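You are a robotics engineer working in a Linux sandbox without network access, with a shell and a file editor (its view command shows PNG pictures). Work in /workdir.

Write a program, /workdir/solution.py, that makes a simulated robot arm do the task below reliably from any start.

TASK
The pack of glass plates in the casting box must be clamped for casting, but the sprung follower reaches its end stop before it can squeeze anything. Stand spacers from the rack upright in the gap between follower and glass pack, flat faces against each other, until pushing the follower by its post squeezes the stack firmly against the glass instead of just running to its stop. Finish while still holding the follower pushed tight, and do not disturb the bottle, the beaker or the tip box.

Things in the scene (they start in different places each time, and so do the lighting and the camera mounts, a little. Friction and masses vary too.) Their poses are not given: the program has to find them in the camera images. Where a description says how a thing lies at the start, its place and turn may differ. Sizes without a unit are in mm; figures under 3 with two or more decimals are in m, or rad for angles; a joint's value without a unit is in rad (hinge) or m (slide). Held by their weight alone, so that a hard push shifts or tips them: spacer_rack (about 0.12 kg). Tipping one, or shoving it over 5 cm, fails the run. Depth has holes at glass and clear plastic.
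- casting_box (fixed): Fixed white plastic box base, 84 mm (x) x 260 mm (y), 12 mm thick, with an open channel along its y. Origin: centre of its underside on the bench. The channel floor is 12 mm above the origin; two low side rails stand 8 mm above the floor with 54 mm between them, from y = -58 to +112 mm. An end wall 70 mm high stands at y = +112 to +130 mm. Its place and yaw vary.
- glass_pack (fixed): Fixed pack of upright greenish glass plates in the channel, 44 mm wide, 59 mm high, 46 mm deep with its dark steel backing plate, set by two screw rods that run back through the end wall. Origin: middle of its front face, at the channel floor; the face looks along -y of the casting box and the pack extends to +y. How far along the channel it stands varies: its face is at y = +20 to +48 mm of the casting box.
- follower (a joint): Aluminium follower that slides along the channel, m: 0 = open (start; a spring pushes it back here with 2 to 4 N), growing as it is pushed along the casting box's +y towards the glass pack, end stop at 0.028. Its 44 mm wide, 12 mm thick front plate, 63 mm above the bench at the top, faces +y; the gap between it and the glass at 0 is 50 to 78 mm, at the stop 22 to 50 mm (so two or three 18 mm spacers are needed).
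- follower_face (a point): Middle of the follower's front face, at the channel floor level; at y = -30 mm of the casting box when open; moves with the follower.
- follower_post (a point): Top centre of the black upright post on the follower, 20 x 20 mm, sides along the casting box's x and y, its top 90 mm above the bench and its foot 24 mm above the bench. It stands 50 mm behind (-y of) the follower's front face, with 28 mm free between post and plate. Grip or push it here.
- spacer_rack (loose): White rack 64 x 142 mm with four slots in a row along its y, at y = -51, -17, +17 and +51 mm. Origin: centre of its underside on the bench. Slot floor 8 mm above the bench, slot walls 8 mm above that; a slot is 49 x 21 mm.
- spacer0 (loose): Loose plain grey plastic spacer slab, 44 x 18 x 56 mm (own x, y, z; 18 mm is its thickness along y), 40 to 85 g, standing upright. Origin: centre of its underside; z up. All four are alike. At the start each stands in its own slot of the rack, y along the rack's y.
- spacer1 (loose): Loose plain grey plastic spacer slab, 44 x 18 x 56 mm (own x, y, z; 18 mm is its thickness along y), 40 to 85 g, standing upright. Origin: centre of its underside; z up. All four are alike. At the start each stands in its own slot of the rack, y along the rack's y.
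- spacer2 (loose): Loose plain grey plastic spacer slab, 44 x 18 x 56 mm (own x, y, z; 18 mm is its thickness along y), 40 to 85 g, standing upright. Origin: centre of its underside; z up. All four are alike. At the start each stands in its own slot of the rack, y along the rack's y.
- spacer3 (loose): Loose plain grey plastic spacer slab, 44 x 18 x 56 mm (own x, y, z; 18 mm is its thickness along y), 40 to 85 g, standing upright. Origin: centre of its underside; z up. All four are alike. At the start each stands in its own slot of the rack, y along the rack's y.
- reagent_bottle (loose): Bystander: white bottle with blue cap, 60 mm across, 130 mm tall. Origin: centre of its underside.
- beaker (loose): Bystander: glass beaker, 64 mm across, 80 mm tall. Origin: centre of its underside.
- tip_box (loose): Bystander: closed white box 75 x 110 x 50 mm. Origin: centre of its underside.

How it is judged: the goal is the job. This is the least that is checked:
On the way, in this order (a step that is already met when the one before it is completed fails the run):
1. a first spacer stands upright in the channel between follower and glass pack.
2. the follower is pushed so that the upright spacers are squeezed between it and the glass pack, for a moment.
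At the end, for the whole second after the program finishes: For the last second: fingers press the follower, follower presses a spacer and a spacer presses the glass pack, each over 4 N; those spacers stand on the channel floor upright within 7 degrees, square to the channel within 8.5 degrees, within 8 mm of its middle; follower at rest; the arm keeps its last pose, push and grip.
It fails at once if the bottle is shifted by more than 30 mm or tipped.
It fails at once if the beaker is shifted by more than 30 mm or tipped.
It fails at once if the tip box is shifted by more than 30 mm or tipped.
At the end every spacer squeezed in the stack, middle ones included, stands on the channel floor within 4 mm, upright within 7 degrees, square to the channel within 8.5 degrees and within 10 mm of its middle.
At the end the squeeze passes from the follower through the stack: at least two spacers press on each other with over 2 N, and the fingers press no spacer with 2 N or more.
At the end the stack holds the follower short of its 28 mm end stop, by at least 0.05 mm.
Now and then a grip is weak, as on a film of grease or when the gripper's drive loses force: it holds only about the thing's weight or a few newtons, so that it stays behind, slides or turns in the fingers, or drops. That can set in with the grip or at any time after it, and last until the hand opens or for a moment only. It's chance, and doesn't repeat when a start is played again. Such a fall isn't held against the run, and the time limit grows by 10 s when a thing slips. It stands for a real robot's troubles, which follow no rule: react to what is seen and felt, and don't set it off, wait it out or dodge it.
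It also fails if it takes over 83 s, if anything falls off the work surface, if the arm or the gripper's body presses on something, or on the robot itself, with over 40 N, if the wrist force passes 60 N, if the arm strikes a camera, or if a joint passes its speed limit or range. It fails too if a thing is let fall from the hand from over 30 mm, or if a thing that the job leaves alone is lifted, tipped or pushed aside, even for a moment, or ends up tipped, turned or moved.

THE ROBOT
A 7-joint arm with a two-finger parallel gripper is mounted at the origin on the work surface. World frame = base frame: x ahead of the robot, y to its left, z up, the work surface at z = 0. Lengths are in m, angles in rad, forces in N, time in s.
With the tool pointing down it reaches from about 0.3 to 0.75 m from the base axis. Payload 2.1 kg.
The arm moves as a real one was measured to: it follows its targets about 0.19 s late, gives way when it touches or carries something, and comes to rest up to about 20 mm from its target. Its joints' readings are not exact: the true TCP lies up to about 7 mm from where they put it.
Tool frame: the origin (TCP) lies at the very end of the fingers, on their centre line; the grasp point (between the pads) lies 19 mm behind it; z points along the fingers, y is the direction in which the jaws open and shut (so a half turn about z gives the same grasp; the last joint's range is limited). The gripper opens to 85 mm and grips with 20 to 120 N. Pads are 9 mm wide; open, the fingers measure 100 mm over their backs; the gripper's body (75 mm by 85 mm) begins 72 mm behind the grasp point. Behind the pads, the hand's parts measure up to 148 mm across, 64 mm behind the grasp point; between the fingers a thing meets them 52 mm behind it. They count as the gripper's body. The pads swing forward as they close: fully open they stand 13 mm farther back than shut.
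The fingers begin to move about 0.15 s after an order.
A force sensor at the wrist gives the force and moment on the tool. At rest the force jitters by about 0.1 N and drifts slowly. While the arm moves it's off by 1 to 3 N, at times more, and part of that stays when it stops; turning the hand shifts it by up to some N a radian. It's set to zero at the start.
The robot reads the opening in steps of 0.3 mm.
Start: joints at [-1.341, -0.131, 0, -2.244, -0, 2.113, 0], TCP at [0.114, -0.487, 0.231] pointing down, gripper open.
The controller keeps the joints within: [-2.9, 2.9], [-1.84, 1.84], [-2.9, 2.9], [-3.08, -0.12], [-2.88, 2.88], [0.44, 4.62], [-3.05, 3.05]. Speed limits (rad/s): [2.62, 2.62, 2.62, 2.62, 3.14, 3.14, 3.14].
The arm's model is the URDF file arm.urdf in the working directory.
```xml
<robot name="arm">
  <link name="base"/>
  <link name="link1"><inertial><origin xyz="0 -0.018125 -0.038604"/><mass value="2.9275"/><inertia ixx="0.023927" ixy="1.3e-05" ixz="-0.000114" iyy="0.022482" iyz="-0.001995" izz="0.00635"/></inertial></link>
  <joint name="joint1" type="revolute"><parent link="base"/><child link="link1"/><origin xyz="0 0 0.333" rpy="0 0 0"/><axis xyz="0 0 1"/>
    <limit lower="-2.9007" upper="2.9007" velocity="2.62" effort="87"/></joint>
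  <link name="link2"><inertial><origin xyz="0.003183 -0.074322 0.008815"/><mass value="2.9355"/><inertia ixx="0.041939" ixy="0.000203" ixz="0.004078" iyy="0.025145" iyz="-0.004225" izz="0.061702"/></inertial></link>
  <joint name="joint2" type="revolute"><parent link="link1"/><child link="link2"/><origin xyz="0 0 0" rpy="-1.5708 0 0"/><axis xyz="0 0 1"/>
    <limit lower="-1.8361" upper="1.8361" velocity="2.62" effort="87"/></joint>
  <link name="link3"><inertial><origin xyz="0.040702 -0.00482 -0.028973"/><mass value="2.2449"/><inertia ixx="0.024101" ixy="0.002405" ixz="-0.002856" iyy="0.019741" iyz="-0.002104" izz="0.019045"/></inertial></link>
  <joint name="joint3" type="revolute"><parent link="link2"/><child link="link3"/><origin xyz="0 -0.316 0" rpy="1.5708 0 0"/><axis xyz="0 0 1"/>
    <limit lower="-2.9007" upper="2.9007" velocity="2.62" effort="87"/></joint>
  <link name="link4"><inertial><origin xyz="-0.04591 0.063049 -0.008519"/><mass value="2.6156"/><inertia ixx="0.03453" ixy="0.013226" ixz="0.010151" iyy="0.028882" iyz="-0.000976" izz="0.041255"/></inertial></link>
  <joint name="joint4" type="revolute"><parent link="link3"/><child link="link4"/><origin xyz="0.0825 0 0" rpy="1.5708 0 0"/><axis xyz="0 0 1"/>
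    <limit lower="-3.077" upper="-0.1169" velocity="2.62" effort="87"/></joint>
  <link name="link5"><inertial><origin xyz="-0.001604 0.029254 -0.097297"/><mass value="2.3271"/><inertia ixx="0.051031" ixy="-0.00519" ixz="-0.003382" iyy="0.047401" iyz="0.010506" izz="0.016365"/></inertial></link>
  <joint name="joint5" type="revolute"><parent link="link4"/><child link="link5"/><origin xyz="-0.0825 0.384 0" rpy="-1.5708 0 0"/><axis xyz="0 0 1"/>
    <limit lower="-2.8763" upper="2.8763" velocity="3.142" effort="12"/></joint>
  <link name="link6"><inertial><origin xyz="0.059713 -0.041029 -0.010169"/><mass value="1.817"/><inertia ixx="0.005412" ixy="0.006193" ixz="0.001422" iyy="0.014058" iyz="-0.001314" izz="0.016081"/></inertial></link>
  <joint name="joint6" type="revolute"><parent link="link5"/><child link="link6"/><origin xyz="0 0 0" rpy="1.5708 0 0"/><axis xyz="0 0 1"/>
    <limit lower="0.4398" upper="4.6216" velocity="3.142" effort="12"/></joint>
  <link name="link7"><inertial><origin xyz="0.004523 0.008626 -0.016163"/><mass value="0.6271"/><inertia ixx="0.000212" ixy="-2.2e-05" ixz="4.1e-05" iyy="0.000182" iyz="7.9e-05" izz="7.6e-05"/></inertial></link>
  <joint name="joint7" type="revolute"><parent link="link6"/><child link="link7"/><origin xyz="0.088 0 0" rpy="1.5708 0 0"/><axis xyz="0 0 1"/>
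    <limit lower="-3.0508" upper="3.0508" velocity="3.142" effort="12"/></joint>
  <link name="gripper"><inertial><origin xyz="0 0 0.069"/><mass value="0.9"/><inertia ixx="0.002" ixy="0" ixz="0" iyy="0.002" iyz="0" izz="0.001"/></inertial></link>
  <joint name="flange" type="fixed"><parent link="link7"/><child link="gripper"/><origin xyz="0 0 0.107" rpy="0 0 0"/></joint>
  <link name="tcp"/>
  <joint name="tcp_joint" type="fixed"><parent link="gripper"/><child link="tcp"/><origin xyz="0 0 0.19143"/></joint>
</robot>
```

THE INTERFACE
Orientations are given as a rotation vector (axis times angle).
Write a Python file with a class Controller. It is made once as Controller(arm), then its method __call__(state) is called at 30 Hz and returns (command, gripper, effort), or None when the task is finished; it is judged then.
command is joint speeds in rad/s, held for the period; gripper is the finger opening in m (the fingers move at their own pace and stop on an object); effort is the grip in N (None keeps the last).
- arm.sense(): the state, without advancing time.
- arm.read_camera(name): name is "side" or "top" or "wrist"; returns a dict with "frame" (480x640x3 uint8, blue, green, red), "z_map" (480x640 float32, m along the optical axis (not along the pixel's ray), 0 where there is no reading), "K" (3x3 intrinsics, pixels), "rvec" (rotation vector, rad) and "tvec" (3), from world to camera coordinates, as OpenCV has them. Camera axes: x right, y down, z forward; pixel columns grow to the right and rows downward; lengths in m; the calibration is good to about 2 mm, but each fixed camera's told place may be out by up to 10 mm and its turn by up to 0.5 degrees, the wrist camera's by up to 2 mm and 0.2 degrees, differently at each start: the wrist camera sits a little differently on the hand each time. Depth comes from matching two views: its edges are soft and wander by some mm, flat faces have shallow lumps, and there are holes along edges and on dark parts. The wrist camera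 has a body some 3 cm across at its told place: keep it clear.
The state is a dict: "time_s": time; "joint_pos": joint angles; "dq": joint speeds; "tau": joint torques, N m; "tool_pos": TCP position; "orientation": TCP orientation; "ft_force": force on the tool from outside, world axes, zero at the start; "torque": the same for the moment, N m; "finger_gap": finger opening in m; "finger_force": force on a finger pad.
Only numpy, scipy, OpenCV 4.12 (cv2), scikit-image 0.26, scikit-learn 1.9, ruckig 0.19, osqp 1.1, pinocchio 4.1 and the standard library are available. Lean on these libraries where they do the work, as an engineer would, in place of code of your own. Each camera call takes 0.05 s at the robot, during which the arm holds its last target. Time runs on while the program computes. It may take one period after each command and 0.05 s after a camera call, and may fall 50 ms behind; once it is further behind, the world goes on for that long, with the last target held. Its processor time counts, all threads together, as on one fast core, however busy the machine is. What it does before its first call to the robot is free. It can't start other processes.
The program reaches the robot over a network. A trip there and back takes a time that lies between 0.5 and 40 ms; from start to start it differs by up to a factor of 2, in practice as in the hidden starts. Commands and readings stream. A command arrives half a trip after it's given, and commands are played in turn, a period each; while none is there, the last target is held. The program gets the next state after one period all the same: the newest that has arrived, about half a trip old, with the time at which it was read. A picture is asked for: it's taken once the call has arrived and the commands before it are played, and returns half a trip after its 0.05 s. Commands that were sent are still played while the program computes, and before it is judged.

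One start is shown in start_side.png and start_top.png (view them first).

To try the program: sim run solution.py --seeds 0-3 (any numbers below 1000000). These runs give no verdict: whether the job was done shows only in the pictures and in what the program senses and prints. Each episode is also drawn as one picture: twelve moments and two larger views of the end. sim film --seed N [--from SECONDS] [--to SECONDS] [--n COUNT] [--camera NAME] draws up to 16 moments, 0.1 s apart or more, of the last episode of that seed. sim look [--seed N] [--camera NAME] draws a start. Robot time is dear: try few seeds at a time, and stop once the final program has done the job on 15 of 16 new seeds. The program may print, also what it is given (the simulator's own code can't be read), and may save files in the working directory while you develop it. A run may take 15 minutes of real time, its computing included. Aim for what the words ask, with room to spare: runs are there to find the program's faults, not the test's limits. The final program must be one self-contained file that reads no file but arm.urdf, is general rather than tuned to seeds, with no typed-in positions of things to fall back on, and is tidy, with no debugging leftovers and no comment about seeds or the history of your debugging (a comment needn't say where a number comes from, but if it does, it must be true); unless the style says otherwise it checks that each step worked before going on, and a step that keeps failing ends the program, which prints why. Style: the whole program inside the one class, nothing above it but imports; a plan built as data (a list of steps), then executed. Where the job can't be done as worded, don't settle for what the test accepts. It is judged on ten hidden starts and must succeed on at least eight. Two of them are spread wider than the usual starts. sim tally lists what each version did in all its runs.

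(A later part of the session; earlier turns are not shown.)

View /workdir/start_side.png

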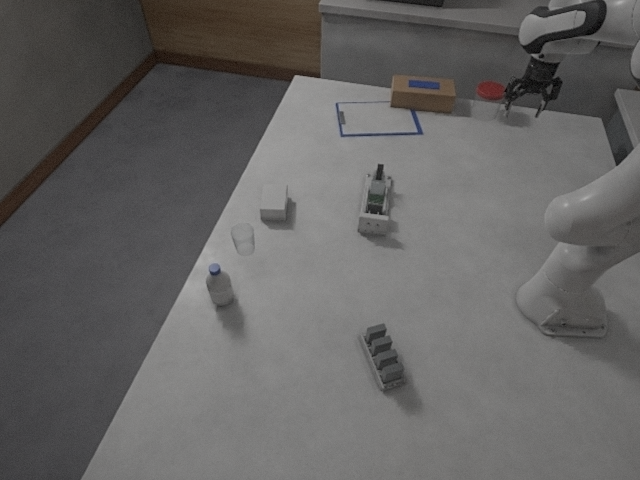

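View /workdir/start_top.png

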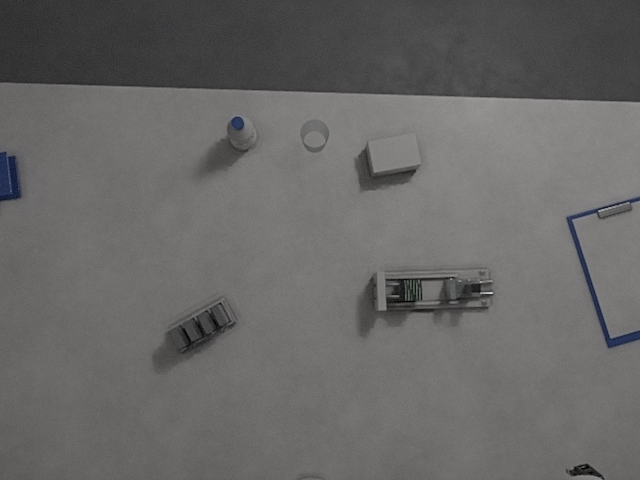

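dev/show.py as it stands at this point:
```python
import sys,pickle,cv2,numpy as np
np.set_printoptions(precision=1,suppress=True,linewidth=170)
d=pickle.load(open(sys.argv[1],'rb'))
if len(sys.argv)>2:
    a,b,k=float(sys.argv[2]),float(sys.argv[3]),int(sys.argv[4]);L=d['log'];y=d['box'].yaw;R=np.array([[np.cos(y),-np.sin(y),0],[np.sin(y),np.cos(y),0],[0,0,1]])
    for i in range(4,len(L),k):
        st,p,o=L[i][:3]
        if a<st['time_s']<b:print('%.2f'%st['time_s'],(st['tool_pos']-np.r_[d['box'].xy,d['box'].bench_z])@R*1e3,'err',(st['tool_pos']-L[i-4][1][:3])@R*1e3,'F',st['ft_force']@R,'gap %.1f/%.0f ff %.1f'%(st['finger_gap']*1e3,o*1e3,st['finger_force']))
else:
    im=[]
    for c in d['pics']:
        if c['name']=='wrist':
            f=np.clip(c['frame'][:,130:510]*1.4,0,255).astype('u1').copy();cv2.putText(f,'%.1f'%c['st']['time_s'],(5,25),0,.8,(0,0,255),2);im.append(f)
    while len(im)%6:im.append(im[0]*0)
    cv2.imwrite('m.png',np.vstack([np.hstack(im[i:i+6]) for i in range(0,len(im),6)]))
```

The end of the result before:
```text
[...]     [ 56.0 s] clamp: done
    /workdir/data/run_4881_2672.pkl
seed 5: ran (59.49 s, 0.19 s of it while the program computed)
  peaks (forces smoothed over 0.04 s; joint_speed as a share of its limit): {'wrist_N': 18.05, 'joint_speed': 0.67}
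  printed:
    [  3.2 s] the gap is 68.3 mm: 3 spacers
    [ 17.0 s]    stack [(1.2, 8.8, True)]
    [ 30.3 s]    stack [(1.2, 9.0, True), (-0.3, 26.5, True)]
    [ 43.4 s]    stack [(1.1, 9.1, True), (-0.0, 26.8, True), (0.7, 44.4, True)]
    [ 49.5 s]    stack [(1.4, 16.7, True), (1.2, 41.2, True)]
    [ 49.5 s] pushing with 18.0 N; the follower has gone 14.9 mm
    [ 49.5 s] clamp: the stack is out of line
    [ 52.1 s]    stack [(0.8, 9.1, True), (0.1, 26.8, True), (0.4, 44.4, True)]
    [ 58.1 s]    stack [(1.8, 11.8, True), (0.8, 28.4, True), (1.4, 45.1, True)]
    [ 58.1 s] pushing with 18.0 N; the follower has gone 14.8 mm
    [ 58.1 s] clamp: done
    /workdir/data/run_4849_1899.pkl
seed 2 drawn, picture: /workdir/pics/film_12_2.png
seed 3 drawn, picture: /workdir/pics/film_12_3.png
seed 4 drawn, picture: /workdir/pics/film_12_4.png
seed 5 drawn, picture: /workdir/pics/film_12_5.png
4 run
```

```bash
cd /workdir; python3 dev/show.py data/run_4849_1899.pkl;python3 dev/show.py data/run_4881_2672.pkl 35 37 2;python3 dev/show.py data/run_4881_2672.pkl 23.6 24.4 1 | cut -c1-6,70-; python3 dev/show.py data/run_4608_2065.pkl 36.5 41.5 3
```

View /workdir/m.png

```text
35.02 [-159.8  434.7   34.1] err [-0.2  0.6  0.1] F [-0.5  0.8  0.1] gap 63.9/0 ff 0.0
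35.08 [-159.9  434.6   34. ] err [-0.3  0.5  0. ] F [-0.6  0.8 -0.1] gap 63.9/0 ff 0.0
35.15 [-159.9  434.6   34. ] err [-0.3  0.5  0. ] F [-0.6  0.8 -0. ] gap 63.9/0 ff 0.0
35.22 [-159.9  434.6   34. ] err [-0.3  0.5  0. ] F [-0.5  1.  -0.1] gap 61.6/0 ff 0.0
35.28 [-159.9  434.6   34. ] err [-0.3  0.5  0. ] F [-0.5  0.8 -0. ] gap 51.9/0 ff 0.0
35.35 [-159.8  434.7   34.1] err [-0.2  0.6  0.2] F [ 0.1  1.3 -0.5] gap 43.3/0 ff 20.8
35.42 [-159.7  434.8   34.5] err [-0.1  0.7  0.5] F [-0.8  0.7 -1. ] gap 43.3/0 ff 21.4
35.48 [-159.9  434.7   34.3] err [-0.2  0.5  0.4] F [-6.3 -2.1 25.5] gap 42.0/0 ff 62.0
35.55 [-159.7  434.8   34.7] err [-0.1  0.7  0.7] F [-0.6  0.7 -0.7] gap 42.0/0 ff 61.3
35.62 [-159.8  434.7   34.6] err [-0.2  0.6  0.2] F [-0.3  1.  -1. ] gap 43.0/0 ff 32.6
35.68 [-159.5  434.9   35.4] err [ 0.1  0.8 -1. ] F [-0.1  1.4 -1.4] gap 43.0/0 ff 28.0
35.75 [-159.4  435.    37. ] err [ 0.2  0.9 -1.7] F [-0.6  1.1 -0.6] gap 43.0/0 ff 27.5
35.82 [-159.4  435.    38.2] err [ 0.2  0.9 -1.7] F [-0.3  0.9 -0.2] gap 43.0/0 ff 27.4
35.88 [-159.6  434.9   38.3] err [ 0.   0.7 -1.7] F [-0.5  0.6 -1. ] gap 43.0/0 ff 27.4
35.95 [-159.7  434.8   38.3] err [-0.1  0.6 -1.6] F [-0.4  0.7 -0.8] gap 43.0/0 ff 27.4
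36.02 [-159.7  434.7   38.4] err [-0.1  0.6 -1.5] F [-0.4  0.7 -0.6] gap 43.0/0 ff 27.4
36.08 [-159.8  434.7   38.6] err [-0.1  0.6 -1.3] F [-0.5  0.8 -0.6] gap 43.0/0 ff 27.4
36.15 [-159.9  434.6   38.5] err [-0.2  0.5 -0.1] F [-0.6  1.  -0.3] gap 43.0/0 ff 27.4
36.22 [-160.3  434.2   37.5] err [-0.7  0.1  1.1] F [-0.6  1.  -0.6] gap 43.0/65 ff 27.4
36.28 [-160.7  433.9   36.3] err [-1.1 -0.2  1.2] F [-0.4  1.  -0.9] gap 43.0/65 ff 27.4
36.35 [-160.7  433.9   36.1] err [-1.1 -0.3  1.2] F [-0.3  1.  -0.1] gap 43.0/65 ff 27.4
36.42 [-160.6  434.    36.1] err [-1.  -0.1  1.1] F [-0.5  0.7  0.1] gap 45.6/65 ff 0.0
36.48 [-160.4  434.2   36. ] err [-0.8  0.1  1. ] F [-0.5  0.9  0.3] gap 55.3/65 ff 0.0
36.55 [-160.2  434.4   35.9] err [-0.6  0.2  1. ] F [-0.5  1.   0.1] gap 64.3/65 ff 0.0
36.62 [-160.   434.5   35.9] err [-0.4  0.3  1. ] F [-0.7  0.9  0.1] gap 64.9/65 ff 0.0
36.68 [-160.   434.5   35.9] err [-0.4  0.4  0.9] F [-0.6  0.8  0.1] gap 64.9/65 ff 0.0
36.75 [-160.   434.5   35.8] err [-0.4  0.4  0.8] F [-0.5  0.8 -0. ] gap 64.9/65 ff 0.0
36.82 [-160.   434.5   35.7] err [-0.4  0.4  0.7] F [-0.6  0.8 -0.1] gap 64.9/65 ff 0.0
36.88 [-159.8  434.6   36.1] err [-0.2  0.5 -0.5] F [-0.6  1.  -1.5] gap 64.9/65 ff 0.0
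36.95 [-159.2  435.2   39.3] err [ 0.4  1.1 -2.4] F [-0.6  0.9 -1.4] gap 64.9/65 ff 0.0
23.62  42.0/0 ff 61.6
23.66  42.0/0 ff 61.6
23.69  42.0/0 ff 61.6
23.73 .0/0 ff 61.6
23.76  42.0/0 ff 61.6
23.79  42.0/0 ff 61.6
23.82 .0/0 ff 61.6
23.86  42.0/0 ff 61.6
23.89  42.0/0 ff 61.6
23.93  42.0/0 ff 61.6
23.96  42.0/0 ff 61.7
23.99  42.0/0 ff 61.7
24.02 .3/0 ff 19.4
24.06 0 ff 6.5
24.09 0 ff 6.2
24.12 0 ff 47.2
24.16 .6/0 ff 66.9
24.19 .6/0 ff 66.9
24.23 .6/0 ff 66.9
24.26 .6/0 ff 66.9
24.29 .6/0 ff 66.9
24.32 .6/0 ff 66.9
24.36 .6/0 ff 66.9
24.39  41.6/0 ff 66.9
36.57 [ -1.4 -14.8 139.9] err [-1.4  0.3  0.2] F [-0.4 -0.4 -0.2] gap 42.0/0 ff 61.1
36.67 [ -0.5 -14.6 137.6] err [-0.4  0.4  1.4] F [-0.2 -0.5  0.6] gap 42.0/0 ff 61.1
36.77 [  0.6 -14.7 130.8] err [0.9 0.  2.2] F [-0.3 -0.3  0.3] gap 42.0/0 ff 61.1
36.87 [  0.5 -14.6 120.2] err [ 1.1 -0.2  1. ] F [ 0.5 -0.2 -1.4] gap 42.0/0 ff 61.1
36.97 [ -0.1 -14.5 110.7] err [ 0.7 -0.3 -0.9] F [-0.9  0.1 -1.3] gap 42.0/0 ff 61.1
37.07 [ -0.3 -14.5 106.2] err [ 0.6 -0.4 -1.9] F [ 0.1  0.  -1.7] gap 42.0/0 ff 61.1
37.17 [ -0.1 -14.5 106.7] err [ 0.8 -0.4 -1.1] F [-0.2 -0.3 -0.8] gap 42.0/0 ff 61.1
37.27 [  0.3 -14.5 107.6] err [ 1.2 -0.5  0.1] F [-0.  -0.4 -0.5] gap 42.0/0 ff 61.1
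37.37 [ -0.3 -14.5 107.1] err [ 0.6 -0.4  1.1] F [-0.3  0.  -0.2] gap 42.0/0 ff 61.1
37.47 [ -1.2 -14.3 105.1] err [-0.3 -0.3  2. ] F [-0.1 -0.5 -0.5] gap 42.0/0 ff 61.1
37.57 [ -1.3 -14.2 100.5] err [-0.4 -0.2  1.9] F [-0.2 -0.9 -0.1] gap 42.0/0 ff 61.1
37.67 [ -1.3 -14.1  93.7] err [-0.4 -0.1  1. ] F [-0.4 -0.4 -0. ] gap 42.0/0 ff 61.1
37.77 [ -1.2 -14.   85.7] err [-0.3  0.   0. ] F [ 0.2 -0.1 -0.5] gap 42.0/0 ff 61.1
37.87 [ -1.  -14.   77.3] err [-0.1  0.1 -0.6] F [ 0.1 -0.6 -0.1] gap 42.0/0 ff 61.1
37.97 [ -0.8 -14.   69.3] err [ 0.1  0.1 -0.7] F [-0.1 -0.1  0.5] gap 42.0/0 ff 61.1
38.07 [ -0.6 -14.   61.9] err [ 0.3  0.1 -0.6] F [-0.1 -0.7 -0.2] gap 42.0/0 ff 61.1
38.17 [ -0.4 -13.9  55.4] err [ 0.5  0.1 -0.3] F [-0.4 -0.  -1. ] gap 42.0/0 ff 61.1
38.27 [ -0.3 -13.9  50.1] err [ 0.6  0.2 -0.1] F [-0.6 -1.1 -0.8] gap 42.0/0 ff 61.1
38.37 [ -0.3 -13.9  46.3] err [ 0.6  0.1 -0. ] F [-0.1 -0.  -0.6] gap 42.0/0 ff 61.1
38.47 [ -0.3 -14.   44. ] err [0.6 0.  0. ] F [-0.1 -0.4 -1.1] gap 42.0/0 ff 61.1
38.57 [ -0.6 -14.1  43.2] err [ 0.3 -0.   0.2] F [-0.4 -0.4 -0.5] gap 42.0/0 ff 61.1
38.67 [ -0.6 -14.   43.2] err [0.3 0.  0.4] F [-0.1 -0.3 -0.7] gap 42.0/0 ff 61.1
38.77 [ -0.6 -13.4  43.1] err [ 0.3 -0.1  0.6] F [-0.3 -0.6 -0.6] gap 42.0/0 ff 61.1
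38.87 [ -0.5 -10.8  42.4] err [0.4 0.  0.8] F [-0.4 -0.8 -0.7] gap 42.0/0 ff 61.1
38.97 [-0.6 -8.  41.2] err [0.3 0.8 0.3] F [-0.2 -0.4 -0.8] gap 42.0/0 ff 61.2
39.07 [-0.5 -7.9 40.8] err [0.4 0.7 0. ] F [-0.  -0.7 -0.7] gap 42.0/0 ff 61.2
39.17 [-0.5 -7.9 40.8] err [0.4 0.7 0. ] F [-0.2 -0.7 -0.7] gap 42.0/0 ff 61.2
39.27 [-0.6 -7.9 40.8] err [0.3 0.7 0.2] F [-0.3 -0.8 -0.7] gap 42.0/0 ff 61.2
39.37 [-0.8 -7.8 40.4] err [0.1 0.7 0.7] F [ 0.  -1.3 -0.2] gap 42.0/0 ff 61.2
39.47 [-0.7 -7.9 39.1] err [0.2 0.7 0.7] F [-0.2 -1.2 -0.4] gap 42.0/0 ff 61.2
39.57 [-0.3 -7.9 38.7] err [0.6 0.7 1.5] F [-0.4 -0.5  1.2] gap 42.0/0 ff 61.5
39.67 [-0.2 -7.9 38.7] err [0.7 0.7 1.9] F [-0.6 -0.7  1. ] gap 42.0/0 ff 61.5
39.77 [-0.3 -7.9 38.7] err [0.6 0.7 1.9] F [-0.5 -0.5  1.2] gap 42.0/0 ff 61.5
39.87 [-0.2 -7.9 38.7] err [0.7 0.7 1.9] F [-0.6 -0.7  1.2] gap 42.0/64 ff 61.5
40.04 [-0.2 -7.9 38.7] err [0.7 0.7 1.9] F [-0.8 -0.7  1.2] gap 42.0/64 ff 61.5
40.14 [-0.3 -7.9 38.6] err [0.6 0.7 1.8] F [-0.1 -0.7 -0.1] gap 44.3/64 ff 0.1
40.24 [-0.3 -7.9 37.9] err [0.6 0.7 1.2] F [-0.3 -0.4  0.3] gap 58.9/64 ff 0.0
40.34 [-0.4 -7.9 37.3] err [0.5 0.7 0.5] F [-0.1 -0.4 -0.1] gap 63.9/64 ff 0.0
40.44 [-0.5 -7.9 36.9] err [0.4 0.7 0.2] F [-0.2 -0.5  0.1] gap 63.9/64 ff 0.0
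40.54 [-0.5 -7.9 36.9] err [0.4 0.7 0.1] F [-0.1 -0.4 -0. ] gap 63.9/64 ff 0.0
40.64 [ 0.3 -8.  39. ] err [ 1.2  0.6 -1.5] F [-0.1 -0.1 -1.4] gap 63.9/64 ff 0.0
40.74 [ 1.2 -8.2 49. ] err [ 2.1  0.4 -3.5] F [-0.2 -0.3 -0.8] gap 63.9/64 ff 0.0
40.84 [ 1.4 -8.5 68.9] err [ 2.3  0.1 -3.7] F [ 0.5 -0.7 -1.1] gap 63.9/64 ff 0.0
40.94 [ 1.6 -8.9 94.7] err [ 2.5 -0.3 -1.7] F [-0.3 -0.2 -0.5] gap 63.9/64 ff 0.0
41.04 [  1.3  -9.1 119.2] err [ 2.2 -0.5  0.9] F [-1.2 -1.3  1.2] gap 63.9/64 ff 0.0
41.14 [  0.2  -9.2 135.9] err [ 1.1 -0.6  2.6] F [-0.2 -0.   1.5] gap 63.9/64 ff 0.0
41.24 [ -1.1  -9.1 142.1] err [-0.2 -0.6  2.6] F [-0.2 -0.4  1.6] gap 63.9/64 ff 0.0
41.34 [ -1.9  -9.1 140.6] err [-1.2 -0.2  0.6] F [-0.3  0.1  0. ] gap 63.9/64 ff 0.0
41.44 [ -1.6  -9.9 138.7] err [-1.6  0.1 -1.3] F [ 0.1 -0.8 -0.2] gap 63.9/64 ff 0.0
```

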